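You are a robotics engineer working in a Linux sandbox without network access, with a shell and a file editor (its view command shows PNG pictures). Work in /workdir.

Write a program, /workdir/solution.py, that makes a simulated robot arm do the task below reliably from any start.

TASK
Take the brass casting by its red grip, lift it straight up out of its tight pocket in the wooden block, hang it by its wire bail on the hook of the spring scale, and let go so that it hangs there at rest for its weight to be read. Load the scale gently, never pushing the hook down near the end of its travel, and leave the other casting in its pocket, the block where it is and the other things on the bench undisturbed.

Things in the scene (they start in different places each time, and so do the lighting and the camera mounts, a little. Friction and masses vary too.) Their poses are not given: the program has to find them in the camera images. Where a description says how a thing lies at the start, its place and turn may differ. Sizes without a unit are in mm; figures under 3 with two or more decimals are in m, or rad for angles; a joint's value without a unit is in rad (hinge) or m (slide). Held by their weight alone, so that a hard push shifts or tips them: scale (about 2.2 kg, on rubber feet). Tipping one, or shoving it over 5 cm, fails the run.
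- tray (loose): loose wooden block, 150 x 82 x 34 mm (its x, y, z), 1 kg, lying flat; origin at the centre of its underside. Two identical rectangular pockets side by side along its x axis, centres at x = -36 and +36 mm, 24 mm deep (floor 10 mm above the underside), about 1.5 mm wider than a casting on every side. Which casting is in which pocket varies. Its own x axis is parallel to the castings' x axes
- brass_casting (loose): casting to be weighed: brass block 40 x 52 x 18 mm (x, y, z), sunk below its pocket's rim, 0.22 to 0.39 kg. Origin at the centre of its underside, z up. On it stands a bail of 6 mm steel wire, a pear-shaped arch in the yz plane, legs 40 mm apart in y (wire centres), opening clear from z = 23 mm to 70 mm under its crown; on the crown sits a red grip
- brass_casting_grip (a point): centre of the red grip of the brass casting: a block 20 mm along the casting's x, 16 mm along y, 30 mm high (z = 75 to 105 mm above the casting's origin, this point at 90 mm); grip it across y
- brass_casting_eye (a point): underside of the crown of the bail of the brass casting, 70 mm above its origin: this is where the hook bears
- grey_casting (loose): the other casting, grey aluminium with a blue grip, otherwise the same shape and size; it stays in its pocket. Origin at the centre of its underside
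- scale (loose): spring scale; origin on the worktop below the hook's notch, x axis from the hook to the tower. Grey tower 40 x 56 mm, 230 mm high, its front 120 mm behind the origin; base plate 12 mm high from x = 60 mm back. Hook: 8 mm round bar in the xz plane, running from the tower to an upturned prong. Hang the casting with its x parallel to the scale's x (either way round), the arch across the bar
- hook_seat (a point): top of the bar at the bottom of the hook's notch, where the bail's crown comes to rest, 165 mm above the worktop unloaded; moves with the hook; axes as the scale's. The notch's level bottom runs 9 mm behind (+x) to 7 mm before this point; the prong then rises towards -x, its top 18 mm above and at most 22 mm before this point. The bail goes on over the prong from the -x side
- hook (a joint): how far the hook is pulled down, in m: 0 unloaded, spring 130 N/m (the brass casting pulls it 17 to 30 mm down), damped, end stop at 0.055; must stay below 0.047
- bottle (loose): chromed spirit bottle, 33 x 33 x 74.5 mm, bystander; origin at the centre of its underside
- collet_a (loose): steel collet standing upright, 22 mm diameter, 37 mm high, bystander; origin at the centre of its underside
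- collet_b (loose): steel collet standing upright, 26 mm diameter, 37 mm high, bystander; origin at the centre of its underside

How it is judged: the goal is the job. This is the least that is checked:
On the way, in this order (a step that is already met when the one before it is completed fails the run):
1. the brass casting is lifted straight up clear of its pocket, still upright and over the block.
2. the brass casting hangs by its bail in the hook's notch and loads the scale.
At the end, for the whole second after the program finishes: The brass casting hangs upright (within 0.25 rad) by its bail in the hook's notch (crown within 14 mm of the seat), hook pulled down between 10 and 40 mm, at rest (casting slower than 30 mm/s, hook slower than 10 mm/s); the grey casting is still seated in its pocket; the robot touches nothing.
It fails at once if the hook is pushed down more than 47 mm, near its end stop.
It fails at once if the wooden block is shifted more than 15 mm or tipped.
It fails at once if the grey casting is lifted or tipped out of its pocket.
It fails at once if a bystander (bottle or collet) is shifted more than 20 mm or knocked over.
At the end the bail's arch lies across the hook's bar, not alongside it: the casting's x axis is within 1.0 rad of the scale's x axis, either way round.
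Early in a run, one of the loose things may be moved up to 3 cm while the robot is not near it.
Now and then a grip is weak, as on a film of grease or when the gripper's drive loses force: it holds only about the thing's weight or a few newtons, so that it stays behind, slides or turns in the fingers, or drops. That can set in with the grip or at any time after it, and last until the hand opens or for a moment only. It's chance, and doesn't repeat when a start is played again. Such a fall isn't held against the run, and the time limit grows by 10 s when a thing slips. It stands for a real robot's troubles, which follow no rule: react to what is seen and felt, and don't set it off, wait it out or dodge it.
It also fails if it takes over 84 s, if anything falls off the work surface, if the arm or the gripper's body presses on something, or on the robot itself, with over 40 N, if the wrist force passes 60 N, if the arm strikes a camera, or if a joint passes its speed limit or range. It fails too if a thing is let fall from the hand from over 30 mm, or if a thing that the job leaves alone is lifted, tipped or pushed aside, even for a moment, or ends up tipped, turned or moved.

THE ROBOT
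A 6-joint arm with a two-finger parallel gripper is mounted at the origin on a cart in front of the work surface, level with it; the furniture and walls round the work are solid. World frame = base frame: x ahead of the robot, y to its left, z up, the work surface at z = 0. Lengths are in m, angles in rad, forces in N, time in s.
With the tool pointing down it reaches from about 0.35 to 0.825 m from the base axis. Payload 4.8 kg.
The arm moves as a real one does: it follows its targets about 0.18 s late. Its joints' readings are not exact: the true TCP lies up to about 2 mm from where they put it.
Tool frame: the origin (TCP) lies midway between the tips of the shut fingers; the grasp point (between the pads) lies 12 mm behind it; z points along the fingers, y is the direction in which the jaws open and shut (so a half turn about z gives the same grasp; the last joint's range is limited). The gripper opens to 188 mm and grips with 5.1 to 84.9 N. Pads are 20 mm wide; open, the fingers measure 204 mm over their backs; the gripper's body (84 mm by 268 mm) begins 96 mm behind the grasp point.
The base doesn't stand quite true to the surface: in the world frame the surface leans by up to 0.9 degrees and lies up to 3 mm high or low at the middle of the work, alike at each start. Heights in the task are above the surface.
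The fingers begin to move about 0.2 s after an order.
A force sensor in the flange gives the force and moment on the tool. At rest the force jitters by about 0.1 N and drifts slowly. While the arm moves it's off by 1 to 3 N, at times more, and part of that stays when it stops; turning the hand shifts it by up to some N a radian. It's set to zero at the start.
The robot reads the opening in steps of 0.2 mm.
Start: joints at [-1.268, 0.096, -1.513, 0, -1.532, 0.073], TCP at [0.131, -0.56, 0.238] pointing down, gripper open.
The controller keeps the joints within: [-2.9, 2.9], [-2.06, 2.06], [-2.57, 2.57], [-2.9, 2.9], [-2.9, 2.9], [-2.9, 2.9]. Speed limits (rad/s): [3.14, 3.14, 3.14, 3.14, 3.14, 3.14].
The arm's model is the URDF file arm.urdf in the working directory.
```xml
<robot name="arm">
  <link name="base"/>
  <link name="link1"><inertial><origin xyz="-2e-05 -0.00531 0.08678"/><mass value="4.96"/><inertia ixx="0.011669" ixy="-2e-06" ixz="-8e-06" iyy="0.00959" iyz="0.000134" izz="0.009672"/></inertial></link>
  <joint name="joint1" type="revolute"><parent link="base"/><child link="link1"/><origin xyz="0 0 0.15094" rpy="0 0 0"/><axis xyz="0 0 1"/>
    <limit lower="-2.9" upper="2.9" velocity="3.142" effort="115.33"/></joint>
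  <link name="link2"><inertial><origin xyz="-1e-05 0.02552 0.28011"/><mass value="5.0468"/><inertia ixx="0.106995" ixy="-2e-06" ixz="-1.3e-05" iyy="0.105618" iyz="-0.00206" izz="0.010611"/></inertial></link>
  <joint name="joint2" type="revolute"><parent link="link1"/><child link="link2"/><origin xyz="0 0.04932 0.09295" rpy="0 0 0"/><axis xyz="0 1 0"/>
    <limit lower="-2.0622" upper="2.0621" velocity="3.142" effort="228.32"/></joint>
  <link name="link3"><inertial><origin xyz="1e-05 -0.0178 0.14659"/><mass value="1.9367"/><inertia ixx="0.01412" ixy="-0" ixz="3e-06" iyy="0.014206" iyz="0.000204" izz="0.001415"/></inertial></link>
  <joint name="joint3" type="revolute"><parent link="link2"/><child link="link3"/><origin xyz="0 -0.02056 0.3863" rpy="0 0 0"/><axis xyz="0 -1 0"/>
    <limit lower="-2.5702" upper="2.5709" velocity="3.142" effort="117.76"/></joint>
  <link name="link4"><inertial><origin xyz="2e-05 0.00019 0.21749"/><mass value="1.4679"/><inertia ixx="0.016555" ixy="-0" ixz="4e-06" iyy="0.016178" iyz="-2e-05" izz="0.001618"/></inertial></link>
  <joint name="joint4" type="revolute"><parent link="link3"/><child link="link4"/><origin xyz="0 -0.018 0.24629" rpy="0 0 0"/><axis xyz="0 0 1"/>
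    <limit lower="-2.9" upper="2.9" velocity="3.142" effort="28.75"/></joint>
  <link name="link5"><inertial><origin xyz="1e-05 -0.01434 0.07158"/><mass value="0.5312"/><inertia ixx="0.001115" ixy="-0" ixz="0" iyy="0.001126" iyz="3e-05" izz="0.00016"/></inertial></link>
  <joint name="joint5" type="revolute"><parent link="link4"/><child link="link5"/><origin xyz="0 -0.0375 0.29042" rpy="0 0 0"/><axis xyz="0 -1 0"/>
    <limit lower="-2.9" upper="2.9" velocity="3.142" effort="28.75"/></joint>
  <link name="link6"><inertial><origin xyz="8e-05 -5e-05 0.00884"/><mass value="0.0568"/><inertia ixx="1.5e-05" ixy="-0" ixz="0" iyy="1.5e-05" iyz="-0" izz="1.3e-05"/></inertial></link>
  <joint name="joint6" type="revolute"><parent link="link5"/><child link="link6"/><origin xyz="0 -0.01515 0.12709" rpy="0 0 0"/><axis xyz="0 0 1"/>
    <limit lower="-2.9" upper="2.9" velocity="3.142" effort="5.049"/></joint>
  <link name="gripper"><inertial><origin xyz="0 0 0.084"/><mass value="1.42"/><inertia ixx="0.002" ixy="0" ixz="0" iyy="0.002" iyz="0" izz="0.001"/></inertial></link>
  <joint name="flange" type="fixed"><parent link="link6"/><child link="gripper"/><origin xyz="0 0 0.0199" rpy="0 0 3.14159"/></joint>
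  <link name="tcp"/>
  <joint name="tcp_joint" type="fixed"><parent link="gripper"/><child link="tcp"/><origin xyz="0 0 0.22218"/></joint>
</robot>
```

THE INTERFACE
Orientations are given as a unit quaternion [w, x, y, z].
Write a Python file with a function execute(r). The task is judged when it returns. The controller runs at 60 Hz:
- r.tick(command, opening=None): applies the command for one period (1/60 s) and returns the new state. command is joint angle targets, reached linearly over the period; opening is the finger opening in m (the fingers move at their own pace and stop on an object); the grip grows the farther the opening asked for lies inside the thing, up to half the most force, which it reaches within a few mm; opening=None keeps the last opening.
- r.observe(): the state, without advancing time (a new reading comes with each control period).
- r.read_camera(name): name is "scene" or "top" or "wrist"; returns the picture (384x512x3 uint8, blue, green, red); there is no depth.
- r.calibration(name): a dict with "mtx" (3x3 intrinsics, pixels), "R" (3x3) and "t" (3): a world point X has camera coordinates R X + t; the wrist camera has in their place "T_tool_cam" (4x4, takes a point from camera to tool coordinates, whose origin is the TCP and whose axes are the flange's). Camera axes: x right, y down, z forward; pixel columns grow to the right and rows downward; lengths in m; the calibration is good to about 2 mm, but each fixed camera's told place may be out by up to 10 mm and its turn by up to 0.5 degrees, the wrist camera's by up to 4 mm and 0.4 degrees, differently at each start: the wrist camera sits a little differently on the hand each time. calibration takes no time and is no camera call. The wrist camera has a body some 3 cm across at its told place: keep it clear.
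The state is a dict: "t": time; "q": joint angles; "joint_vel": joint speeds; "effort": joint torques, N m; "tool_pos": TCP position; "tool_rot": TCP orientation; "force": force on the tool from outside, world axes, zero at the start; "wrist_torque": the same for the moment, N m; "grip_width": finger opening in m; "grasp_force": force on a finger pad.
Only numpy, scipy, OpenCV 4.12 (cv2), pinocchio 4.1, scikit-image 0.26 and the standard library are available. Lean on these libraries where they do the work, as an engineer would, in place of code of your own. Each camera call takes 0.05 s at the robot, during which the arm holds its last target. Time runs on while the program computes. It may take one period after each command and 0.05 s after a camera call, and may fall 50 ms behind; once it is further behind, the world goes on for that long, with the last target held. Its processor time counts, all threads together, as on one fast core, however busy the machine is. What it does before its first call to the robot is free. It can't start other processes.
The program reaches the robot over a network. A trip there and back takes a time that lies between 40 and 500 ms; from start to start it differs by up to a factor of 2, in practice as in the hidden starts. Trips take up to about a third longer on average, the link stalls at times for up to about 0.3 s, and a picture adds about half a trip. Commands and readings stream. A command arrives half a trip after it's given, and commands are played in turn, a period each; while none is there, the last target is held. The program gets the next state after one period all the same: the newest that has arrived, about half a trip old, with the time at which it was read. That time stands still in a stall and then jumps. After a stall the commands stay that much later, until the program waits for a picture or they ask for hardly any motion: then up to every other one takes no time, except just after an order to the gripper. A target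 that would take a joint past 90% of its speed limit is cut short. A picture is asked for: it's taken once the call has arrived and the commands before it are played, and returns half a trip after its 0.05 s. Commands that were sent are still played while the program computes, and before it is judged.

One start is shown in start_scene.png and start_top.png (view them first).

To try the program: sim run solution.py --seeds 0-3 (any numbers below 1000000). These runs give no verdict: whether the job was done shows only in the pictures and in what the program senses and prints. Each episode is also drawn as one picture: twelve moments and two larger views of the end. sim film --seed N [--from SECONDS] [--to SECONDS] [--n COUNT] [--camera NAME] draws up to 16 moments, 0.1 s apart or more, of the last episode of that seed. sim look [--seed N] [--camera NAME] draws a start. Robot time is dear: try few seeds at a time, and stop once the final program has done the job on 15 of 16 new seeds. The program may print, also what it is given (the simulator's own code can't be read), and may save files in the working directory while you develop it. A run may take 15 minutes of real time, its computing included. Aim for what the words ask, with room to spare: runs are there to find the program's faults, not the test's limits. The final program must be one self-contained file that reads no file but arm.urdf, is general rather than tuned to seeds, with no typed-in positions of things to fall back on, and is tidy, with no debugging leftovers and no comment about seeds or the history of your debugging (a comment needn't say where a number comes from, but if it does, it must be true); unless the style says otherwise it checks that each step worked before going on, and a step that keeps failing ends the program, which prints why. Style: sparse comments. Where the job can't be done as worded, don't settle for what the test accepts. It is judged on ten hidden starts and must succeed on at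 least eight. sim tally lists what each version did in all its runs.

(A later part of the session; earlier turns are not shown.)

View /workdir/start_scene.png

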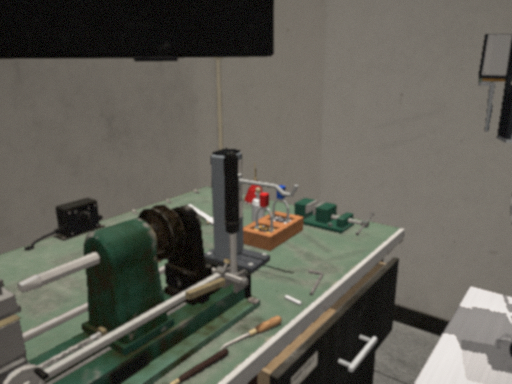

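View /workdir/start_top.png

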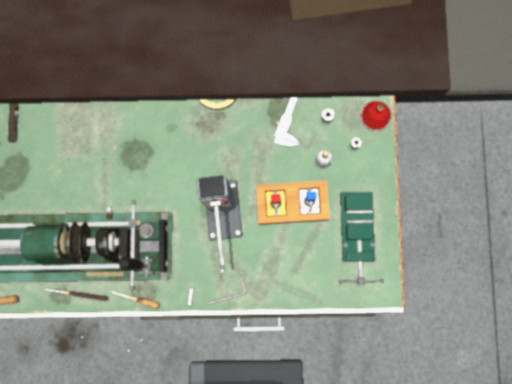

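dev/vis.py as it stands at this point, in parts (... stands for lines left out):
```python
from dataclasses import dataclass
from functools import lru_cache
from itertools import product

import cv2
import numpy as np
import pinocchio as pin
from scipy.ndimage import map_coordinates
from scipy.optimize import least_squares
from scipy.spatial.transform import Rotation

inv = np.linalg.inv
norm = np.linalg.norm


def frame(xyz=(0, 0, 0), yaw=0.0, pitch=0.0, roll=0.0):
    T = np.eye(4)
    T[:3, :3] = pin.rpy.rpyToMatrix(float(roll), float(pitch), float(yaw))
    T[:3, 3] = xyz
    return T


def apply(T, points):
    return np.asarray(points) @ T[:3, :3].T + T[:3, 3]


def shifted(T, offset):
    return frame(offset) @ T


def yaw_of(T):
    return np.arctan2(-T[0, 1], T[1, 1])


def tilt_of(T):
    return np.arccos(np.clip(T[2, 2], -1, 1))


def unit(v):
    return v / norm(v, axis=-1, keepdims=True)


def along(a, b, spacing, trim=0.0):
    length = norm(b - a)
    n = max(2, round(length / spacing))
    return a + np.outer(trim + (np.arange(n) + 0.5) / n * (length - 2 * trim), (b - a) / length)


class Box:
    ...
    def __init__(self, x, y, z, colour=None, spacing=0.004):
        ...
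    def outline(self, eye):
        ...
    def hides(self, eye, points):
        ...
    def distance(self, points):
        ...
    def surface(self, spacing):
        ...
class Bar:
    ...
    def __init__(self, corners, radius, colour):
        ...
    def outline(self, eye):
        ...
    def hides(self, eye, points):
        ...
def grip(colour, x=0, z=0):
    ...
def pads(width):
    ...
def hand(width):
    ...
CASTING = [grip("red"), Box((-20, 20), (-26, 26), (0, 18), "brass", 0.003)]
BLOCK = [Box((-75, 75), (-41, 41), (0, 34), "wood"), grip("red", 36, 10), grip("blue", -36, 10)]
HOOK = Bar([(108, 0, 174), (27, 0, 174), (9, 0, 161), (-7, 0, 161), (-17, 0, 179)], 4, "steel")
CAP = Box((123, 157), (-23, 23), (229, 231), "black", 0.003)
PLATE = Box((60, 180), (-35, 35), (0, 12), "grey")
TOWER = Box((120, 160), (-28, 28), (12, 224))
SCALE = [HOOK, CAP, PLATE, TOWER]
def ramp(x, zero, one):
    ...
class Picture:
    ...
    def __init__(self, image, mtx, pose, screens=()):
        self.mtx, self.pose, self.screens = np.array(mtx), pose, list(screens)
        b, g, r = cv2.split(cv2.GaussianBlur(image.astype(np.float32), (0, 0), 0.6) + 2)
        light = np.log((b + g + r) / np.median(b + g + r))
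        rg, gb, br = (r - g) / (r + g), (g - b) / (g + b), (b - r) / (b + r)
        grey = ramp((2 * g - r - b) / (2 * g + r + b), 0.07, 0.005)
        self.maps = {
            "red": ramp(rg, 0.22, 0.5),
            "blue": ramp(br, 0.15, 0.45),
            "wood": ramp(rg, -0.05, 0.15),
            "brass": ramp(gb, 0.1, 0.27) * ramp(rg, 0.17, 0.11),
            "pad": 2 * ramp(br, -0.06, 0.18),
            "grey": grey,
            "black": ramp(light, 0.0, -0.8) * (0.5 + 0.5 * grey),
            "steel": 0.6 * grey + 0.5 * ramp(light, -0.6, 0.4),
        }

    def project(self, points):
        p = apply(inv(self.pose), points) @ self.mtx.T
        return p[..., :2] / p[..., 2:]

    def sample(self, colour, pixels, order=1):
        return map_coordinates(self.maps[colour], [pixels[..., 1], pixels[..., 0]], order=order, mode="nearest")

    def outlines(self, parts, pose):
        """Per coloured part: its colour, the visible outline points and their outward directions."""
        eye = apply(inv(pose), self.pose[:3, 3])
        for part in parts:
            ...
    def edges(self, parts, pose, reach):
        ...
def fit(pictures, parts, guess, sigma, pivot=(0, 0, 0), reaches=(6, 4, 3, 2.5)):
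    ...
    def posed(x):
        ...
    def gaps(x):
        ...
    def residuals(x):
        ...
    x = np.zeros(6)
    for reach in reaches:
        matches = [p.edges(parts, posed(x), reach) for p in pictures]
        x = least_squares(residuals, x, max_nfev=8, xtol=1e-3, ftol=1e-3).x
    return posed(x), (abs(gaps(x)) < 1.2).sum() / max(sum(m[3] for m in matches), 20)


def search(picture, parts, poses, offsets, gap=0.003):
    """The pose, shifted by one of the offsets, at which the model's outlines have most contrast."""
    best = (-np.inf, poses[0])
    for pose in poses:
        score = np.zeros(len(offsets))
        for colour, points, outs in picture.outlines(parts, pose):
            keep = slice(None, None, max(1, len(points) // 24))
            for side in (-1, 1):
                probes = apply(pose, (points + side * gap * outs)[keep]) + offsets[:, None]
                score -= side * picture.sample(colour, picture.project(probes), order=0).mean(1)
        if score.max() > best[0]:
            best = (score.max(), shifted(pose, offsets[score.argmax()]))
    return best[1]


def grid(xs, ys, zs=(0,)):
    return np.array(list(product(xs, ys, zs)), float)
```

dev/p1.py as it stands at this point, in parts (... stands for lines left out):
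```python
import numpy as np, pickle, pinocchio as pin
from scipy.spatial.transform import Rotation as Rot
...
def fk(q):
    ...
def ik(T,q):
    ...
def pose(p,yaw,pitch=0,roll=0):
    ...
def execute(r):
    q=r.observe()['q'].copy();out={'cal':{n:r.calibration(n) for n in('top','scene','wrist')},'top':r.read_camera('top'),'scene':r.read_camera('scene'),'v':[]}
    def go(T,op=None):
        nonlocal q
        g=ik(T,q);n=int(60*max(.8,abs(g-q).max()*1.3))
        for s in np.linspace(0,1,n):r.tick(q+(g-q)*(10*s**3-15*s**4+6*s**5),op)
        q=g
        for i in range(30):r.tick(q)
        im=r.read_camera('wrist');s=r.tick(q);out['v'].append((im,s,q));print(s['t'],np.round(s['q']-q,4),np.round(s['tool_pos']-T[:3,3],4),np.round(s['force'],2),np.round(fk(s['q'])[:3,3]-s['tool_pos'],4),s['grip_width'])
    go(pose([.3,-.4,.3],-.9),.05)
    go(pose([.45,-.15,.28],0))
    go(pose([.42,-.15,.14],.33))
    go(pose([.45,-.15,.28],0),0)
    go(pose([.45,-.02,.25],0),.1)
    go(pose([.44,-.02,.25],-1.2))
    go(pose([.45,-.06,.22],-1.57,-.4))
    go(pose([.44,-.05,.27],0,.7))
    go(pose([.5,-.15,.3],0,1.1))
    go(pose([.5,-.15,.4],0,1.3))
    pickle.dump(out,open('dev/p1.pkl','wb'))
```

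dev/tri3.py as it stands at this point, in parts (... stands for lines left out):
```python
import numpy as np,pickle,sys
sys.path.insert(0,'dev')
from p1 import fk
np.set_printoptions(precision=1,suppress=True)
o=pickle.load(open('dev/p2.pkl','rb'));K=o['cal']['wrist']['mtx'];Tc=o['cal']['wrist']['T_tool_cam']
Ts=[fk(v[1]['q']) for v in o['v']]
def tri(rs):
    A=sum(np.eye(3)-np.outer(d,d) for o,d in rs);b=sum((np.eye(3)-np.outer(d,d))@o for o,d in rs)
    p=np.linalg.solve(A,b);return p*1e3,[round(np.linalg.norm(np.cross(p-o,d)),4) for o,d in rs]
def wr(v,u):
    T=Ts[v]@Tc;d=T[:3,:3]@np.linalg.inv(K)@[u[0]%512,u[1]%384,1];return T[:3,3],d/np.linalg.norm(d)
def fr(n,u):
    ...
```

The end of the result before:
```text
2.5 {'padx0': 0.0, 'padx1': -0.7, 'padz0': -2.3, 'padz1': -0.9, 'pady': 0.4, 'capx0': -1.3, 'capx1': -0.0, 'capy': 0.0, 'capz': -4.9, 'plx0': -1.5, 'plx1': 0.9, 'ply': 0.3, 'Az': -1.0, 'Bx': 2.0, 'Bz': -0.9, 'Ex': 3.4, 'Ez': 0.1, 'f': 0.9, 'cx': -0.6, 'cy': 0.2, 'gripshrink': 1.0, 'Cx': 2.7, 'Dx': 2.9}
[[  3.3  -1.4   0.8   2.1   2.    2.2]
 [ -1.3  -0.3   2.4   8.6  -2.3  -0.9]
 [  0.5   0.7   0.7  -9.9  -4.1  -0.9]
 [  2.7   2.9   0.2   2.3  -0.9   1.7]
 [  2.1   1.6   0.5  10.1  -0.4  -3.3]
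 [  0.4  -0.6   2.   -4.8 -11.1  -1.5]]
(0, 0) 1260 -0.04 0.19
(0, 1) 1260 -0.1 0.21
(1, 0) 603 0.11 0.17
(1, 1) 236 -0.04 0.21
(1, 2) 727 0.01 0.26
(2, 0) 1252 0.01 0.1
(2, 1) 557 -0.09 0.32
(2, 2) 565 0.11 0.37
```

```bash
cd /workdir; python3 - <<'E'
v=open('dev/vis.py').read()
v=v.replace('from dataclasses import dataclass\nfrom functools import lru_cache\nfrom itertools import product','"""Lift the brass casting out of its pocket and hang it on the spring scale."""\nfrom itertools import combinations, product\nfrom pathlib import Path')
v=v.replace('from scipy.ndimage import map_coordinates','from scipy.ndimage import convolve1d, map_coordinates').replace('from scipy.spatial.transform import Rotation\n','')
v=v.replace('''inv = np.linalg.inv
norm = np.linalg.norm
''','''inv = np.linalg.inv
norm = np.linalg.norm

RATE = 60
UP = np.array([0.0, 0.0, 1.0])
GRIP = np.array([0.0, 0.0, 0.090])
EYE = np.array([0.0, 0.0, 0.070])
SEAT = np.array([0.0, 0.0, 0.165])
SPRING = 130.0
OPEN, SHUT, EMPTY = 0.060, 0.008, 0.0125
MARGIN = 0.020
STANDOFF, OVER_SEAT = 0.065, 0.029
GOOD_FIT = 0.5


class Failure(Exception):
    """The job cannot go on."""


class Retry(Exception):
    """This attempt did not work, but another may."""


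class Unreachable(Failure):
    pass


# ---------------------------------------------------------------- geometry
''')
v=v.replace('''def along(a, b''','''def grid(xs, ys, zs=(0,)):
    return np.array(list(product(xs, ys, zs)), float)


def blend(A, B, s):
    T = frame(A[:3, 3] + s * (B[:3, 3] - A[:3, 3]))
    T[:3, :3] = A[:3, :3] @ pin.exp3(s * pin.log3(A[:3, :3].T @ B[:3, :3]))
    return T


def apart(A, B, point=(0, 0, 0)):
    """Distance at a point of the body, and angle, between two of its poses."""
    return norm(apply(A, point) - apply(B, point)), norm(pin.log3(A[:3, :3].T @ B[:3, :3]))


def along(a, b''',1)
v=v[:v.rindex('def grid(')]
i=v.index('def grip(');j=v.index('def ramp(')
v=v[:i]+'''# ---------------------------------------------------------------- models, sized as they appear in the pictures

def grip(colour, x=0, z=0):
    return Box((x - 9.1, x + 9.1), (-7.2, 7.2), (z + 76, z + 104), colour, 0.002)


def pads(width):
    w = 500 * width + 0.4
    return [Box((-10, 9.3), (s * w, s * (w + 2)), (-64.3, -0.9), "pad", 0.002) for s in (-1, 1)]


def hand(width):
    w = 500 * width
    fingers = [Box((-x, x), (s * w, s * (w + y)), z) for s in (-1, 1)
               for x, y, z in ((10, 8, (-66, 0)), (18, 14, (-100, -64)), (18, 42, (-110, -97)))]
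    return fingers + [Box((-56, 28), (-134, 134), (-205, -108))]


CASTING = [grip("red"), Box((-19.6, 19.6), (-25.6, 25.6), (0.5, 17.5), "brass", 0.003)]
WOOD = Box((-75, 75), (-41, 41), (0, 34), "wood")
BLOCK = [WOOD, grip("red", 36, 10), grip("blue", -36, 10)]
POCKET = frame((0.036, 0, 0.010))
HOOK = Bar([(108, 0, 173.4), (27, 0, 173.2), (9, 0, 161), (-7, 0, 161), (-16.3, 0, 179)], 4, "steel")
CAP = Box((119, 155), (-23, 23), (225, 227), "black", 0.003)
PLATE = Box((57, 179.5), (-35.3, 35.3), (0, 12), "grey")
SCALE = [HOOK, CAP, PLATE, Box((120, 160), (-28, 28), (12, 220))]

# Solid shapes for keeping clear, each in its owner's frame.
CASTING_SOLIDS = [Box((-20, 20), (-26, 26), (0, 18)), Box((-3, 3), (-23, 23), (18, 75)), Box((-10, 10), (-8, 8), (75, 105))]
GREY_SOLID = Box((-46, -26), (-23, 23), (34, 115))
HOOK_SOLID = Box((-22, 120), (-6, 6), (157, 183))
TOWER_SOLID = Box((108, 160), (-28, 28), (0, 232))
FURNITURE = {
    "shelf": Box((650, 1000), (-345, 1000), (540, 1000)),
    "housing": Box((690, 1000), (-320, 1000), (400, 540)),
    "lathe bed": Box((400, 565), (100, 700), (0, 60)),
    "lathe head": Box((400, 565), (145, 700), (0, 180)),
    "lathe lever": Box((428, 460), (142, 174), (0, 277)),
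    "vice": Box((400, 620), (-340, -255), (0, 70)),
}
BENCH = Box((345, 1000), (-375, 1000), (-100, 0))


# ---------------------------------------------------------------- vision

'''+v[j:]
v+='''def pixels_of(mask, smallest):
    """Centres of the mask's blobs."""
    _, _, stats, centres = cv2.connectedComponentsWithStats(mask.astype(np.uint8))
    return centres[1:][stats[1:, cv2.CC_STAT_AREA] >= smallest]


def find_from_above(picture, parts, anchor, yaws):
    """Search the whole reach for a model, turning it about a part that is easy to spot."""
    spots = grid(np.arange(0.33, 0.85, 0.004), np.arange(-0.40, 0.30, 0.004), [anchor.centre[2]])
    core = anchor.centre + grid(*[(-0.005, 0.005) if anchor.half[1] > 0.01 else (0,)] * 2) - anchor.centre
    spots = spots[picture.sample(anchor.colour, picture.project(spots[:, None] + core), order=0).min(1) > 0.6]
    if not len(spots):
        raise Retry(f"nothing {anchor.colour} is seen from above")
    middle = np.median(spots, axis=0)
    return search(picture, parts, [frame(middle, yaw) @ frame(-anchor.centre) for yaw in yaws], spots - middle, gap=0.004)


def track(picture, parts, guess, height_sigma, tilt_sigma):
    """Fit a thing that stands on the bench and may have been moved by a few centimetres."""
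    sigma = [0.02, 0.02, height_sigma, tilt_sigma, tilt_sigma, 0.1]
    steps = np.arange(-0.045, 0.046, 0.003)
    start = search(picture, parts, [guess @ frame(yaw=a) for a in np.arange(-0.24, 0.25, 0.04)], grid(steps, steps))
    near, far = fit([picture], parts, guess, sigma, reaches=(4, 3, 2.5)), fit([picture], parts, start, sigma)
    return far if far[1] > near[1] + 0.03 else near


def triangulate(pictures, colour):
    """Points where blobs of a colour in two pictures agree."""
    cameras = [p.mtx @ inv(p.pose)[:3] for p in pictures]
    for pair in product(*[pixels_of(p.maps[colour] > 0.6, 25) for p in pictures]):
        point = cv2.triangulatePoints(*cameras, *pair)[:, 0]
        point = point[:3] / point[3]
        if -0.02 < point[2] < 0.22 and all(norm(p.project(point) - u) < 9 for p, u in zip(pictures, pair)):
            yield point


def find_casting(pictures):
    """The brass casting in any attitude, from two pictures. Returns its pose and the quality of the fit."""
    best = (None, 0.0)
    for red, brass in product(triangulate(pictures, "red"), list(triangulate(pictures, "brass"))):
        if not 0.055 < norm(red - brass) < 0.105:
            continue
        z = unit(red - brass)
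        axis = frame(red, np.arctan2(z[1], z[0]), np.arccos(z[2]))
        for spin in np.arange(0, np.pi, np.pi / 6):
            found = fit(pictures, CASTING, axis @ frame(-GRIP, spin), [0.005] * 3 + [0.1, 0.1, 0.3], GRIP, (10, 6, 4, 2.5))
            best = max(best, found, key=lambda f: f[1])
    return best


# ---------------------------------------------------------------- arm

class Kinematics:
    def __init__(self):
        urdf = Path("arm.urdf")
        self.model = pin.buildModelFromUrdf(str(urdf if urdf.exists() else Path(__file__).with_name("arm.urdf")))
        self.data, self.tcp = self.model.createData(), self.model.getFrameId("tcp")

    def forward(self, q):
        pin.framesForwardKinematics(self.model, self.data, np.asarray(q))
        return self.data.oMf[self.tcp].homogeneous.copy()

    def inverse(self, pose, q):
        for _ in range(60):
            error = pin.log6(pin.SE3(inv(self.forward(q)) @ pose)).vector
            if norm(error) < 1e-5:
                if (abs(q) < self.model.upperPositionLimit - 0.05).all():
                    return q
                break
            J = pin.computeFrameJacobian(self.model, self.data, q, self.tcp, pin.LOCAL)
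            step = np.linalg.solve(J.T @ J + 1e-6 * np.eye(6), J.T @ error)
            q = q + step * min(1, 0.3 / abs(step).max())
        raise Unreachable(f"the arm cannot reach {pose[:3, 3].round(3)}")

    def follow(self, poses, q, step=0.015):
        """Tool poses and joint angles at short steps along straight lines through the poses."""
        knots, joints = [poses[0]], [self.inverse(poses[0], q)]
        for A, B in zip(poses, poses[1:]):
            length, angle = apart(A, B)
            n = int(max(length, 0.13 * angle) / step) + 1
            for s in np.arange(1, n + 1) / n:
                knots.append(blend(A, B, s))
                joints.append(self.inverse(knots[-1], joints[-1]))
        return knots, np.array(joints)


class Arm:
    def __init__(self, robot, kinematics):
        self.robot, self.kin = robot, kinematics
        self.state = robot.observe()
        self.q = np.array(self.state["q"])
        self.holding = False

    @property
    def target(self):
        return self.kin.forward(self.q)

    @property
    def pose(self):
        return self.kin.forward(self.state["q"])

    def tick(self, q=None, opening=None):
        if q is not None:
            self.q = q
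        self.state = self.robot.tick(self.q, opening)

    def lost_hold(self):
        return self.holding and self.state["grip_width"] < EMPTY

    def settle(self):
        for _ in range(3 * RATE):
            self.tick()
            if abs(self.state["q"] - self.q).max() < 0.002 and abs(np.array(self.state["joint_vel"])).max() < 0.006:
                return

    def move(self, poses, speed, max_force=None):
        """Run smoothly through the poses. Brakes and raises Retry on a lost hold or a bump."""
        knots, joints = self.kin.follow([self.target] + list(poses), self.q)
        lengths = np.array([apart(A, B)[0] for A, B in zip(knots, knots[1:])])
        spans = np.maximum(lengths / speed, abs(np.diff(joints, axis=0)).max(1) / (1.1 if self.holding else 1.6))
        times = np.r_[0, np.cumsum(spans + 1e-6)]
        window = np.hanning(19 + int(60 * speed) // 2 * 2)
        clock = np.arange(-(len(window) // 2), times[-1] * RATE + len(window) // 2 + 1) / RATE
        path = np.column_stack([np.interp(clock, times, column) for column in joints.T])
        rest = np.array(self.state["force"])
        for q in convolve1d(path, window / window.sum(), axis=0, mode="nearest"):
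            velocity = q - self.q
            self.tick(q)
            bumped = max_force and norm(self.state["force"] - rest) > max_force
            if bumped or self.lost_hold():
                for share in np.linspace(1, 0, 3 if bumped else 12):
                    self.tick(self.q + share * velocity)
                self.settle()
                raise Retry("the hand met something" if bumped else "the casting slipped out of the fingers")
        self.settle()

    def set_fingers(self, opening):
        """Returns when the fingers have arrived or stopped on something."""
        first, widths = self.state["grip_width"], []
        for _ in range(4 * RATE):
            self.tick(opening=opening)
            widths.append((self.state["t"], self.state["grip_width"]))
            now, width = widths[-1]
            earlier = [w for t, w in widths if t < now - 0.15]
            stopped = earlier and abs(earlier[-1] - width) < 0.0005 and abs(width - first) > 0.005
            if abs(width - opening) < 0.002 or stopped:
                return width
        raise Failure("the fingers do not move")

    def lifting_force(self):
        readings = []
        for _ in range(RATE // 4):
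            self.tick()
            readings.append(self.state["force"][2])
        return np.mean(readings)


# ---------------------------------------------------------------- planning

def hand_spheres(width, camera):
    """The hand, its camera and the wrist as spheres (x, y, z, radius) in the tool frame."""
    skin = np.vstack([box.surface(0.022) for box in hand(width)])
    wrist = [(0, 0, -z, radius) for z, radius in ((0.23, 0.035), (0.27, 0.04), (0.31, 0.04), (0.345, 0.045), (0.375, 0.05))]
    return np.vstack([np.c_[skin, np.zeros(len(skin))], wrist, [(*camera, 0.02)]])


def casting_spheres(held):
    skin = apply(held, np.vstack([box.surface(0.012) for box in CASTING_SOLIDS]))
    return np.c_[skin, np.zeros(len(skin))]


def clearances(spheres, poses, obstacles):
    """Least distance to each obstacle over the tool poses."""
    centres = np.array([apply(T, spheres[:, :3]) for T in poses])
    return np.array([(box.distance(apply(inv(where), centres)) - spheres[:, 3]).min() for box, where in obstacles])


def crowding(gaps, wanted=MARGIN):
    return (np.maximum(wanted - gaps, 0) ** 2).sum() / MARGIN ** 2


def plan_route(kin, q, start, goal, spheres, obstacles):
    """A short, clear way from start to goal: up, over at most one via point, and down."""
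    wanted = np.minimum(MARGIN, clearances(spheres, [start, goal], obstacles) - 0.002)
    top = max(start[2, 3], goal[2, 3])

    def length(route):
        return sum(max(d, 0.1 * a) + 0.01 for d, a in map(apart, [start] + route, route))

    rises = {round(h, 3) for h in (0, 0.02, top - start[2, 3])}
    drops = {round(h, 3) for h in (0, 0.03, 0.06, top - goal[2, 3])}
    vias = [[]]
    for turn, offset in product((0, 0.5, 1), grid((0, -0.06, -0.12), (0, -0.06), (0, 0.05))):
        via = blend(start, goal, turn)
        via[:3, 3] = np.r_[(start[:2, 3] + goal[:2, 3]) / 2, top] + offset
        vias.append([via])
    routes = [[shifted(start, rise * UP)] * (rise > 0) + via + [shifted(goal, drop * UP)] * (drop > 0) + [goal]
              for rise, via, drop in product(rises, vias, drops)]
    best, least = None, np.inf
    for cost, route in sorted(((length(route), route) for route in routes), key=lambda pair: pair[0]):
        if cost >= least:
            break
        try:
            knots, _ = kin.follow([start] + route, q, step=0.022)
        except Unreachable:
            continue
        gaps = clearances(spheres, knots, obstacles)
        cost += crowding(gaps, wanted)
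        if cost < least and (gaps >= np.minimum(wanted, 0.002)).all():
            best, least = route, cost
    if best is None:
        raise Unreachable("there is no clear way for the hand")
    return best


def tool_on(casting, lean):
    """Tool pose that grips the casting across y, leaning by an angle towards the casting's -x."""
    return casting @ frame(GRIP + 0.002 * UP, pitch=-lean, roll=np.pi) @ frame(0.012 * UP)


def way_in(grasp):
    """The direction along the pads that is nearest to straight up."""
    return unit(UP - grasp[:3, 1] * grasp[2, 1])


# ---------------------------------------------------------------- the job

class Job:
    def __init__(self, robot):
        self.kin = Kinematics()
        self.robot, self.arm = robot, Arm(robot, self.kin)
        wrist = robot.calibration("wrist")
        self.mtx, self.mount = wrist["mtx"], np.array(wrist["T_tool_cam"])
        self.block = self.scale = self.casting = self.held = None
        self.in_pocket, self.twist = True, 0.0

    def say(self, text):
        print(f"{self.arm.state['t']:5.1f} s  {text}")

    # ---- seeing

    def picture(self, image=None):
        if image is None:
            image = self.robot.read_camera("wrist")
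            self.arm.tick()
        tool = self.arm.pose
        return Picture(image, self.mtx, tool @ self.mount, [(hand(self.arm.state["grip_width"]), tool)])

    def calibrate(self, image):
        """Correct the wrist camera's mount by where it sees the finger pads."""
        picture, parts = Picture(image, self.mtx, self.mount), pads(self.arm.state["grip_width"])
        steps = np.arange(-0.007, 0.0071, 0.001)
        guess = search(picture, parts, [np.eye(4)], grid(steps, steps, steps[1::3]), gap=0.0015)
        error, share = fit([picture], parts, guess, [0.003] * 3 + [0.004] * 3, self.mount[:3, 3])
        if share < GOOD_FIT:
            raise Retry("the finger pads are not seen clearly")
        self.mount = inv(error) @ self.mount

    def overview(self):
        camera = self.robot.calibration("top")
        pose = np.eye(4)
        pose[:3] = np.c_[camera["R"], camera["t"]]
        picture = Picture(self.robot.read_camera("top"), camera["mtx"], inv(pose))
        self.block = find_from_above(picture, BLOCK, BLOCK[1], np.arange(-np.pi, np.pi, 0.05))
        self.scale = find_from_above(picture, [HOOK, CAP, PLATE], CAP, np.arange(-1.3, 1.3, 0.025))

    def look_down_at(self, x, y):
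        return frame((np.clip(x, 0.42, 0.60), y, 0.26), pitch=-0.3, roll=np.pi)

    def survey(self):
        """Find the block and the scale from above, then measure them with the wrist camera."""
        self.overview()
        seat, middle = self.scale[:3, 3], self.block[:3, 3]
        self.go(self.look_down_at((2 * seat[0] + middle[0]) / 3, seat[1] + 0.1 * np.sign(middle[1] - seat[1])))
        image = self.robot.read_camera("wrist")
        self.arm.tick()
        self.calibrate(image)
        picture = self.picture(image)
        block, block_share = track(picture, BLOCK, self.block, 0.005, 0.008)
        scale, scale_share = track(picture, SCALE, self.scale, 0.005, 0.008)
        if min(block_share, scale_share) < GOOD_FIT:
            raise Retry("the block or the scale is not seen clearly")
        self.block, self.scale, self.casting = block, scale, block @ POCKET

    def refresh(self):
        """Look again at the casting and the scale. Returns whether the casting was seen and how far things moved."""
        picture, casting, moved = self.picture(), self.casting, 0.0
        scale, share = track(picture, SCALE, self.scale, 0.0005, 0.001)
        if share > 0.65 and apart(scale, self.scale)[0] > 0.005:
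            moved, self.scale = apart(scale, self.scale)[0], scale
        if self.in_pocket:
            block, share = track(picture, BLOCK, self.block, 0.002, 0.005)
            casting, grip_share = fit([picture], CASTING[:1], block @ POCKET, [0.001, 0.001, 1e-4, 1e-4, 1e-4, 0.005], GRIP)
            share = min(share, grip_share)
            if share > GOOD_FIT:
                self.block = block
        else:
            casting, share = fit([picture], CASTING, casting, [0.003] * 3 + [0.02, 0.02, 0.05], GRIP)
        if share > GOOD_FIT:
            moved, self.casting = max(moved, apart(casting, self.casting, GRIP)[0]), casting
        return share > GOOD_FIT, moved

    def check_hold(self, picture=None):
        """Measure how the casting sits in the fingers. Returns how far its crown or base has shifted."""
        picture = picture or self.picture()
        if self.arm.lost_hold():
            raise Retry("the casting slipped out of the fingers")
        expected = self.arm.pose @ self.held
        sigma = [0.005, 0.0007, 0.005, 0.01, 0.1, 0.01]
        casting, share = fit([picture], CASTING, expected, sigma, GRIP)
        if share < 0.7:
            turned = [expected @ frame(GRIP, pitch=a) @ frame(-GRIP) for a in np.arange(-1.6, 1.61, 0.05)]
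            offsets = grid(np.arange(-0.01, 0.011, 0.002), [0], np.arange(-0.028, 0.005, 0.002)) @ expected[:3, :3].T
            again = fit([picture], CASTING, search(picture, CASTING, turned, offsets, gap=0.002), sigma, GRIP)
            casting, share = max((casting, share), again, key=lambda f: f[1])
        if share < 0.4:
            raise Retry("the casting is not seen in the fingers")
        self.held = inv(self.arm.pose) @ casting
        return max(apart(casting, expected, point)[0] for point in (EYE, 0 * EYE))

    # ---- planning

    def obstacles(self, hook=True):
        things = [(WOOD, self.block), (GREY_SOLID, self.block), (TOWER_SOLID, self.scale), (PLATE, self.scale)]
        return [(box, np.eye(4)) for box in FURNITURE.values()] + things + [(HOOK_SOLID, self.scale)] * hook

    def spheres(self, held=None):
        if held is None:
            return hand_spheres(OPEN, self.mount[:3, 3])
        return np.vstack([hand_spheres(0.016, self.mount[:3, 3]), casting_spheres(held)])

    def go(self, goal, speed=0.35):
        standing = [] if self.casting is None else [(box, self.casting) for box in CASTING_SOLIDS]
        route = plan_route(self.kin, self.arm.q, self.arm.target, goal, self.spheres(), self.obstacles() + standing)
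        self.arm.move(route, speed)

    def at_hook(self, held, x, z, twist):
        """Tool pose that holds the casting upright with its crown at x, z from the unloaded seat."""
        crown = apply(self.scale, SEAT + (x, 0, 0)) + z * UP
        return frame(crown, yaw_of(self.scale) + twist) @ frame(-EYE) @ inv(held)

    def choose_grasp(self):
        """The side and lean of the grasp, and the twist at the hook, that leave the hand most room."""
        spheres, best, least = self.spheres(), None, np.inf
        options = [(0.3 * abs(lean - 0.1) + 0.6 * abs(twist), lean, twist)
                   for lean, twist in product((-0.8, -0.6, -0.45, -0.3, -0.15, 0, 0.15, 0.3, 0.45, 0.6, 0.8), (0, -0.25, 0.25))]
        for (cost, lean, twist), flip in product(sorted(options), (0, np.pi)):
            if cost >= least:
                break
            casting = self.casting @ frame(yaw=flip)
            grasp = tool_on(casting, lean)
            held = inv(grasp) @ casting
            picking = [grasp, shifted(grasp, 0.035 * way_in(grasp)), shifted(grasp, 0.045 * UP)]
            hanging = [self.at_hook(held, x, z, twist) for x, z in ((-STANDOFF, OVER_SEAT), (0, OVER_SEAT), (0, 0), (0, -0.031))]
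            turn = apart(grasp, hanging[0])[1]
            if grasp[2, 2] > -0.6 or turn > 2.7:
                continue
            try:
                self.kin.follow([self.arm.target, grasp, hanging[0]], self.arm.q, step=0.05)
            except Unreachable:
                continue
            gaps = np.r_[clearances(spheres, picking, self.obstacles()), clearances(spheres, hanging, self.obstacles(hook=False))]
            cost += 0.1 * turn + 2 * crowding(gaps, 0.025)
            if gaps.min() > 0 and cost < least:
                best, least = (flip, lean, twist), cost
        if best is None:
            raise Unreachable("the casting lies where the hand cannot grip it")
        return best

    def clear_pose(self, poses, spheres):
        """The first of the poses with room around it, or else the roomiest."""
        return min(poses, key=lambda T: round(crowding(clearances(spheres, [T], self.obstacles())), 2))

    # ---- acting

    def approach(self):
        """Bring the open fingers just over the grip. Returns the grasp and how the casting will sit in it."""
        self.arm.set_fingers(OPEN)
        for _ in range(4):
            flip, lean, self.twist = self.choose_grasp()
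            grasp = tool_on(self.casting @ frame(yaw=flip), lean)
            high = [shifted(grasp, (-back, 0, 0.2 - grasp[2, 3])) for back in (0, 0.03, 0.06, 0.09, 0.12)]
            self.go(self.clear_pose(high, self.spheres()))
            if self.refresh()[1] > 0.008:
                self.say("something has been moved")
                continue
            grasp = tool_on(self.casting @ frame(yaw=flip), lean)
            self.go(shifted(grasp, 0.035 * way_in(grasp)), speed=0.2)
            seen, moved = self.refresh()
            if seen and moved < 0.008:
                casting = self.casting @ frame(yaw=flip)
                return tool_on(casting, lean), inv(tool_on(casting, lean)) @ casting
        raise Retry("the casting is not seen at rest under the hand")

    def pick(self):
        """Grip the casting and lift it straight up. Returns its weight and the way to the hook."""
        arm = self.arm
        grasp, self.held = self.approach()
        lifted = self.clear_pose([shifted(grasp, h * UP) for h in (0.06, 0.045)], self.spheres())
        route = plan_route(self.kin, arm.q, lifted, self.at_hook(self.held, -STANDOFF, OVER_SEAT, self.twist),
                           self.spheres(self.held), self.obstacles())
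        empty = arm.lifting_force()
        arm.move([shifted(grasp, 0.028 * way_in(grasp)), grasp], 0.05, max_force=12)
        width = arm.set_fingers(SHUT)
        if not EMPTY < width < 0.019:
            raise Retry(f"the fingers closed to {1000 * width:.0f} mm, not on the grip")
        arm.holding = True
        arm.move([lifted], 0.06, max_force=15)
        shift = self.check_hold()
        weight = empty - arm.lifting_force()
        self.say(f"lifted, {weight:.1f} N, {1000 * shift:.1f} mm off in the fingers")
        return weight, route

    def thread(self, route):
        """Carry the casting to the hook and pass its bail over the prong."""
        arm = self.arm
        arm.move(route, 0.16)
        picture = self.picture()
        shift = self.check_hold(picture)
        picture.screens.append((CASTING_SOLIDS, arm.pose @ self.held))
        scale, share = track(picture, SCALE, self.scale, 0.0015, 0.004)
        if share < GOOD_FIT:
            raise Retry("the hook is not seen clearly")
        self.scale = scale
        self.say(f"at the hook, {1000 * shift:.1f} mm off in the fingers")
        arm.move([self.at_hook(self.held, x, OVER_SEAT, self.twist) for x in (-0.055, 0.001)], 0.05, max_force=6)

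    def load(self, weight):
        """Lower the casting until the spring carries it."""
        arm = self.arm
        free = arm.lifting_force()
        arm.move([self.at_hook(self.held, 0.001, -0.014, self.twist)], 0.03, max_force=8)
        shift = self.check_hold()
        carried = arm.lifting_force() - free
        sag = np.clip(weight / SPRING, 0.017, 0.030)
        arm.move([self.at_hook(self.held, 0.001, -sag, self.twist)], 0.02, max_force=8)
        self.say(f"the hook carries {carried:.2f} {arm.lifting_force() - free:.2f} N, {1000 * shift:.1f} mm off")
        self.casting = arm.pose @ self.held

    def let_go(self):
        arm = self.arm
        arm.holding = False
        arm.set_fingers(OPEN)
        arm.move([shifted(arm.target, 0.045 * way_in(arm.target))], 0.06)

    def confirm(self):
        poses = []
        for _ in range(6):
            picture = self.picture()
            self.casting, share = fit([picture], CASTING, self.casting, [0.005] * 3 + [0.1] * 3, EYE, (10, 6, 4, 2.5))
            self.say(f"{1000 * (apply(inv(self.scale) @ self.casting, EYE) - SEAT).round(4)} {tilt_of(self.casting):.3f} {share:.2f}")

    def run(self):
        self.arm.tick(opening=0.12)
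        self.survey()
        weight, route = self.pick()
        self.thread(route)
        self.load(weight)
        self.let_go()
        self.confirm()


def execute(r):
    try:
        Job(r).run()
    except (Failure, Retry) as reason:
        print(f"stopped: {reason}")
'''
v=v.replace("core = anchor.centre + grid(*[(-0.005, 0.005) if anchor.half[1] > 0.01 else (0,)] * 2) - anchor.centre","core = 0.4 * anchor.half * grid((-1, 1), (-1, 1))")
open('solution.py','w').write(v)
E
cat > dev/off.py <<'E'
import sys,pickle,time;sys.path.insert(0,'.')
from solution import *
np.set_printoptions(precision=3,suppress=True,linewidth=150)
o=pickle.load(open('dev/p1.pkl','rb'));o2=pickle.load(open('dev/p2.pkl','rb'))
class R:
    def __init__(s,k):s.k=k
    def observe(s):return dict(q=np.array([-1.268,0.096,-1.513,0,-1.532,0.073]),t=0,grip_width=.188)
    def calibration(s,n):return (o if s.k in(0,4) else o2)['cal'][n]
    def read_camera(s,n):return cv2.imread(f'dev/looks/{n}_{s.k}.png')
out=[];L=[]
for k in range(24):
    r=R(k);j=Job(r);t=time.time();j.overview();t=time.time()-t;L.append((j.block,j.scale))
    m=j.mount.copy();j.calibrate(r.read_camera('wrist'))
    print(k,round(t,2),j.block[:2,3],round(yaw_of(j.block),2),j.scale[:2,3],round(yaw_of(j.scale),2),(j.mount-m)[:3,3]*1e3)
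    c=r.calibration('top');T=np.eye(4);T[:3]=np.c_[c['R'],c['t']];im=r.read_camera('top');p=Picture(im,c['mtx'],inv(T))
    for parts,T in((BLOCK,j.block),(SCALE,j.scale)):
        for c,pts,_ in p.outlines(parts,T):
            for u in p.project(apply(T,pts)):im[int(u[1]+.5),int(u[0]+.5)]=(255,0,255)
    out.append(im[80:340,100:420])
cv2.imwrite('m.png',np.vstack([np.hstack(out[k:k+6]) for k in (0,6,12,18)]));pickle.dump(L,open('dev/lay.pkl','wb'))
E
OMP_NUM_THREADS=1 python3 dev/off.py
```

View /workdir/m.png

```text
0 3.67 [ 0.452 -0.136] -2.79 [0.445 0.001] 0.35 [ 3.55  -0.78   1.111]
1 4.09 [ 0.561 -0.084] 2.91 [0.481 0.025] 0.05 [2.932 2.984 0.678]
2 4.58 [ 0.553 -0.126] -0.64 [0.551 0.007] 0.52 [ 4.312 -0.336 -0.477]
3 5.37 [ 0.495 -0.091] -0.24 [0.433 0.38 ] -1.3 [1.23  0.285 1.766]
4 4.34 [ 0.527 -0.087] -0.24 [0.474 0.058] 0.1 [ 0.424  0.25  -2.913]
5 4.67 [ 0.5   -0.128] 1.41 [0.517 0.07 ] 0.07 [-1.53  -0.651 -1.418]
6 4.23 [ 0.689 -0.314] -0.39 [ 0.585 -0.386] -0.08 [ 1.647 -0.863  3.057]
7 4.44 [ 0.584 -0.068] 1.51 [0.551 0.088] 0.15 [1.589 1.295 0.988]
8 5.34 [ 0.462 -0.1  ] -1.69 [0.532 0.051] -0.48 [2.383 1.603 0.894]
9 4.35 [ 0.53  -0.142] 2.16 [0.569 0.077] 0.02 [ 1.242 -1.337  1.145]
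10 5.21 [ 0.482 -0.138] 0.16 [0.476 0.031] -0.48 [ 3.569  2.921 -1.939]
11 4.85 [ 0.509 -0.127] 1.76 [0.508 0.021] 0.2 [ 4.465 -1.014 -1.375]
12 4.85 [ 0.513 -0.086] 1.21 [0.522 0.078] -0.1 [0.197 0.806 2.696]
13 3.8 [ 0.704 -0.33 ] -0.29 [0.543 0.068] 0.15 [ 1.474 -1.784  1.793]
14 4.91 [ 0.451 -0.094] 1.26 [0.511 0.028] -0.18 [ 3.021 -0.471  0.708]
15 3.94 [ 0.686 -0.339] -0.04 [0.388 0.3  ] -1.2 [0.948 4.067 2.718]
16 4.01 [ 0.537 -0.125] 0.96 [0.551 0.066] 0.37 [3.566 0.916 2.149]
17 3.72 [ 0.453 -0.134] -2.14 [ 0.565 -0.024] -0.0 [-0.913  0.928  2.705]
18 4.13 [ 0.576 -0.045] -1.74 [0.56  0.083] 0.4 [ 3.745 -0.222  2.696]
19 4.55 [ 0.545 -0.114] -2.14 [0.525 0.042] -0.08 [2.216 2.491 0.084]
20 4.75 [ 0.49  -0.089] -1.79 [0.53  0.073] -0.13 [1.302 0.2   1.661]
21 5.12 [ 0.483 -0.113] 2.21 [ 0.509 -0.019] 0.05 [0.065 0.05  1.122]
22 4.99 [ 0.499 -0.08 ] -1.49 [0.522 0.021] -0.13 [ 2.703 -0.243 -1.231]
23 3.75 [ 0.581 -0.064] 1.66 [0.537 0.089] 0.05 [ 2.502 -0.14   3.278]
```

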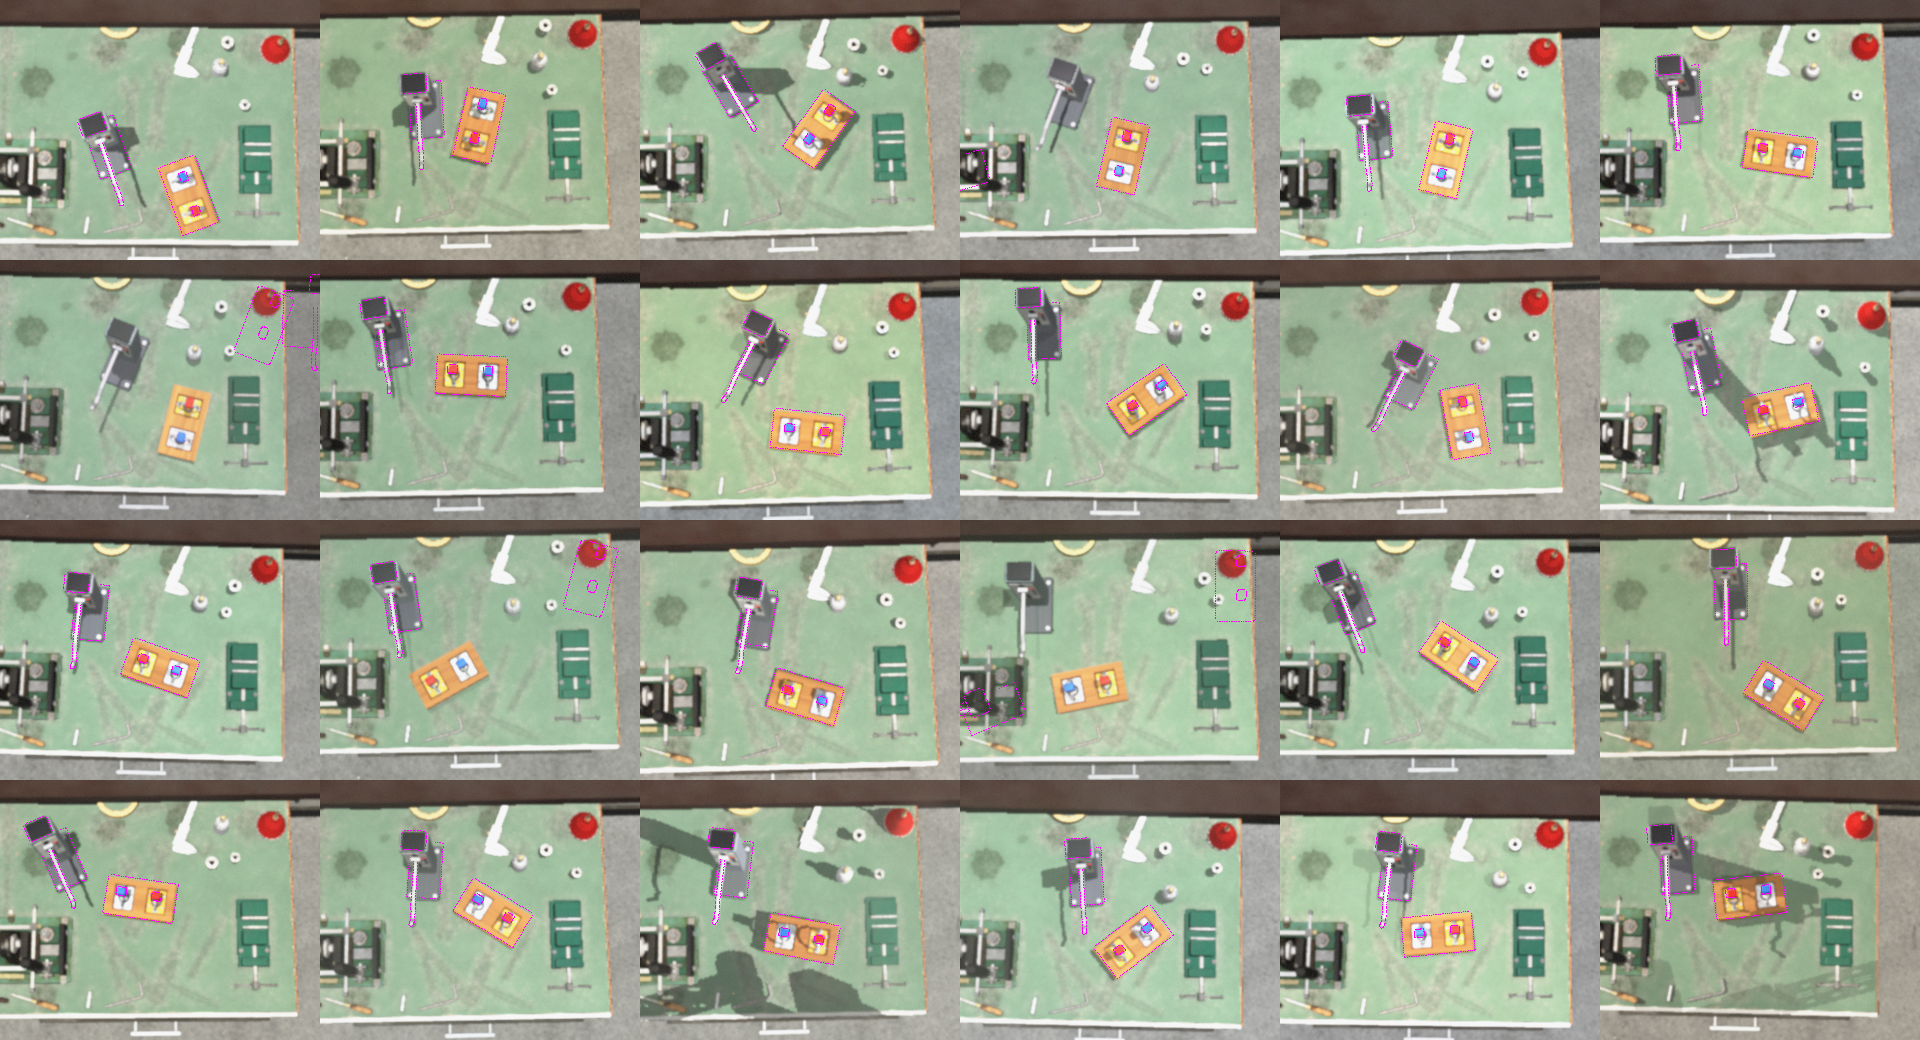

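```bash
cd /workdir; python3 - <<'E'
import cv2,numpy as np
for k,pts in [(6,[(289,224),(281,258),(222,152),(284,240)]),(15,[(246,241),(212,249),(160,133),(229,246)]),(13,[(211,246),(242,223),(165,133)])]:
    im=cv2.imread(f'dev/looks/top_{k}.png');print(k,[im[y,x][::-1].tolist() for x,y in pts],np.median(im.reshape(-1,3).mean(1)),im[170,130])
v=open('solution.py').read()
i=v.index('def search(');j=v.index('def pixels_of(')
v=v[:i]+'''def contrast(picture, parts, pose, offsets, gap):
    """For each offset of the pose, how much more of each part's colour lies inside its outline than outside."""
    score = np.zeros(len(offsets))
    camera = picture.mtx @ inv(picture.pose)[:3]
    shifts = offsets @ camera[:, :3].T
    for colour, points, outs in picture.outlines(parts, pose):
        keep = slice(None, None, max(1, len(points) // 20))
        height, width = picture.maps[colour].shape
        for side in (-1, 1):
            probes = apply(camera, apply(pose, (points + side * gap * outs)[keep]))
            u, v, w = (probes[:, k] + shifts[:, k, None] for k in range(3))
            rows, columns = (v / w + 0.5).astype(int).clip(0, height - 1), (u / w + 0.5).astype(int).clip(0, width - 1)
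            score -= side * picture.maps[colour][rows, columns].mean(1)
    return score


def search(picture, parts, poses, offsets, gap=0.003):
    """The pose, shifted by one of the offsets, at which the model shows most contrast."""
    scores = np.array([contrast(picture, parts, pose, offsets, gap) for pose in poses])
    which, offset = np.unravel_index(scores.argmax(), scores.shape)
    return shifted(poses[which], offsets[offset])


'''+v[j:]
i=v.index('def find_from_above(');j=v.index('def track(')
v=v[:i]+'''def find_from_above(picture, parts, anchor, yaws):
    """Search the free part of the bench for a model, turning it about a part that is easy to spot."""
    spots = grid(np.arange(0.35, 0.80, 0.004), np.arange(-0.30, 0.18, 0.004), [anchor.centre[2]])
    middle = spots.mean(0)
    scores = contrast(picture, [anchor], frame(middle - anchor.centre), spots - middle, 0.4 * anchor.half.min(where=[True, True, False], initial=1))
    likely = spots[np.argsort(-scores)[:250]]
    return search(picture, parts, [frame(middle, yaw) @ frame(-anchor.centre) for yaw in yaws], likely - middle, gap=0.004)


'''.replace("0.4 * anchor.half.min(where=[True, True, False], initial=1)","0.5 * anchor.half[0]")+v[j:]
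v=v.replace('''pixels, order=1):
        return map_coordinates(self.maps[colour], [pixels[..., 1], pixels[..., 0]], order=order,''','''pixels):
        return map_coordinates(self.maps[colour], [pixels[..., 1], pixels[..., 0]], order=1,''')
v=v.replace('"red": ramp(rg, 0.22, 0.5)','"red": 1.3 * ramp(rg - 0.7 * gb, 0.06, 0.52)').replace('"black": ramp(light, 0.0, -0.8)','"black": 1.3 * ramp(light, 0.25, -0.9)')
v=v.replace('np.arange(-np.pi, np.pi, 0.05)','np.arange(-np.pi, np.pi, 0.08)').replace('np.arange(-1.3, 1.3, 0.025)','np.arange(-1.2, 1.2, 0.03)')
open('solution.py','w').write(v)
E
OMP_NUM_THREADS=1 python3 dev/off.py
cat > dev/plan.py <<'E'
import sys,pickle,time;sys.path.insert(0,'.')
from solution import *
np.set_printoptions(precision=0,suppress=True,linewidth=190)
o=pickle.load(open('dev/p1.pkl','rb'));L=pickle.load(open('dev/lay.pkl','rb'))
class R:
    def observe(s):return dict(q=np.array([-1.268,0.096,-1.513,0,-1.532,0.073]),t=0,grip_width=.188)
    def calibration(s,n):return o['cal'][n]
rng=np.random.default_rng(int(sys.argv[1]))
for k,(b,s) in enumerate(L):
  try:
    j=Job(R());j.block,j.scale=shifted(b,(0,-.012,.003)),shifted(s,(0,-.012,.003))
    if int(sys.argv[1]):
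        a=rng.uniform(0,7);d=.03*np.array([np.cos(a),np.sin(a),0])
        if k%2:j.block=shifted(j.block,d)
        else:j.scale=shifted(j.scale,d)
    j.casting=j.block@POCKET;n=[]
    def mv(route,speed):n.append(len(route));j.arm.q=j.kin.follow([j.arm.target]+route,j.arm.q)[1][-1]
    j.arm.move=mv;T=[time.time()]
    seat,middle=s[:3,3],b[:3,3];j.go(j.look_down_at((2 * seat[0] + middle[0]) / 3, seat[1]-.1));T.append(time.time())
    flip,lean,tw=j.choose_grasp();T.append(time.time())
    c=j.casting@frame(yaw=flip);g=tool_on(c,lean);held=inv(g)@c
    j.go(j.clear_pose([shifted(g, (-back, 0, 0.2 - g[2, 3])) for back in (0, 0.03, 0.06, 0.09, 0.12)],j.spheres()));j.go(shifted(g,.035*UP));T.append(time.time())
    lifted = j.clear_pose([shifted(g, h * UP) for h in (0.06, 0.045)], j.spheres())
    rt=plan_route(j.kin,j.arm.q,lifted,j.at_hook(held,-STANDOFF,OVER_SEAT,tw),j.spheres(held),j.obstacles());T.append(time.time())
    names=list(FURNITURE)+['wood','grey','tower','plate','hook']
    def w(gp):i=gp.argmin();return f'{names[i]} {gp[i]*1e3:.0f}'
    print(k,'yaw %.2f'%yaw_of(c),lean,tw,'| pick',w(clearances(j.spheres(),[g,lifted],j.obstacles())),'| carry',len(rt),w(clearances(j.spheres(held),j.kin.follow([lifted]+rt,j.arm.q)[0],j.obstacles())),'| hang',w(clearances(j.spheres(),[j.at_hook(held,0,z,tw) for z in(.03,0,-.031)],j.obstacles(False))),n,np.diff(T).round(2).tolist())
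  except Failure as e:print(k,e,n)
E
OMP_NUM_THREADS=1 python3 dev/plan.py 0
```

```text
6 [[245, 104, 91], [108, 167, 245], [96, 97, 98], [232, 173, 113]] 137.0 [158 187 154]
15 [[245, 119, 104], [106, 155, 234], [90, 92, 91], [240, 182, 112]] 140.66666666666666 [121 151 130]
13 [[153, 146, 139], [112, 183, 246], [83, 85, 86]] 152.33333333333334 [143 171 144]
0 0.32 [ 0.448 -0.133] -2.82 [ 0.446 -0.   ] 0.36 [ 3.506 -0.779  1.092]
1 0.31 [ 0.561 -0.082] 2.86 [0.482 0.024] 0.09 [2.932 2.984 0.678]
2 0.3 [ 0.55  -0.126] -0.66 [0.55  0.009] 0.51 [ 4.312 -0.336 -0.477]
3 0.3 [ 0.495 -0.091] -0.26 [0.514 0.064] -0.36 [1.23  0.285 1.766]
4 0.3 [ 0.527 -0.085] -0.18 [0.474 0.06 ] 0.09 [ 0.47   0.248 -2.895]
5 0.3 [ 0.501 -0.124] 1.42 [0.517 0.072] 0.06 [-1.53  -0.651 -1.418]
6 0.3 [ 0.479 -0.135] -0.26 [0.511 0.036] -0.39 [ 1.647 -0.863  3.057]
7 0.29 [ 0.583 -0.068] 1.5 [0.551 0.087] 0.18 [1.589 1.295 0.988]
8 0.28 [ 0.463 -0.1  ] -1.7 [0.532 0.051] -0.48 [2.383 1.603 0.894]
9 0.28 [ 0.532 -0.141] 2.22 [0.569 0.076] 0.03 [ 1.243 -1.413  1.143]
10 0.27 [ 0.482 -0.137] 0.14 [0.475 0.028] -0.45 [ 3.569  2.921 -1.939]
11 0.26 [ 0.511 -0.127] 1.82 [0.508 0.019] 0.21 [ 4.509 -1.016 -1.357]
12 0.27 [ 0.512 -0.085] 1.18 [0.522 0.076] -0.09 [0.241 0.804 2.714]
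13 0.27 [ 0.499 -0.016] 2.06 [0.543 0.068] 0.15 [ 1.474 -1.784  1.793]
14 0.29 [ 0.451 -0.094] 1.26 [0.511 0.029] -0.18 [ 3.021 -0.471  0.708]
15 0.29 [ 0.475 -0.021] -1.38 [0.541 0.1  ] -0.03 [0.948 4.067 2.718]
16 0.29 [ 0.537 -0.125] 0.94 [0.554 0.068] 0.36 [3.566 0.916 2.149]
17 0.29 [ 0.452 -0.133] -2.1 [ 0.565 -0.024] 0.0 [-0.913  0.928  2.705]
18 0.28 [ 0.575 -0.044] -1.7 [0.557 0.08 ] 0.42 [ 3.745 -0.222  2.696]
19 0.28 [ 0.543 -0.111] -2.18 [0.522 0.044] -0.09 [2.216 2.491 0.084]
20 0.28 [ 0.49  -0.089] -1.78 [0.526 0.072] -0.12 [1.25  0.198 1.61 ]
21 0.27 [ 0.484 -0.113] 2.22 [ 0.509 -0.02 ] 0.06 [0.119 0.055 1.176]
22 0.27 [ 0.501 -0.08 ] -1.54 [0.522 0.02 ] -0.12 [ 2.706 -0.321 -1.23 ]
23 0.29 [ 0.581 -0.064] 1.66 [0.537 0.088] 0.06 [ 2.459 -0.138  3.26 ]
Traceback (most recent call last):
  File "/workdir/dev/plan.py", line 19, in <module>
    seat,middle=s[:3,3],b[:3,3];j.go(j.look_down_at((2 * seat[0] + middle[0]) / 3, seat[1]-.1));T.append(time.time())
                                ~~~~^^^^^^^^^^^^^^^^^^^^^^^^^^^^^^^^^^^^^^^^^^^^^^^^^^^^^^^^^^^
  File "/workdir/solution.py", line 645, in go
    route = plan_route(self.kin, self.arm.q, self.arm.target, goal, self.spheres(), self.obstacles() + standing)
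  File "/workdir/solution.py", line 508, in plan_route
    routes = [[shifted(start, rise * UP)] * (rise > 0) + via + [shifted(goal, drop * UP)] * (drop > 0) + [goal]
              ~~~~~~~~~~~~~~~~~~~~~~~~~~~~^~~~~~~~~~~~
TypeError: can't multiply sequence by non-int of type 'numpy.bool'
```

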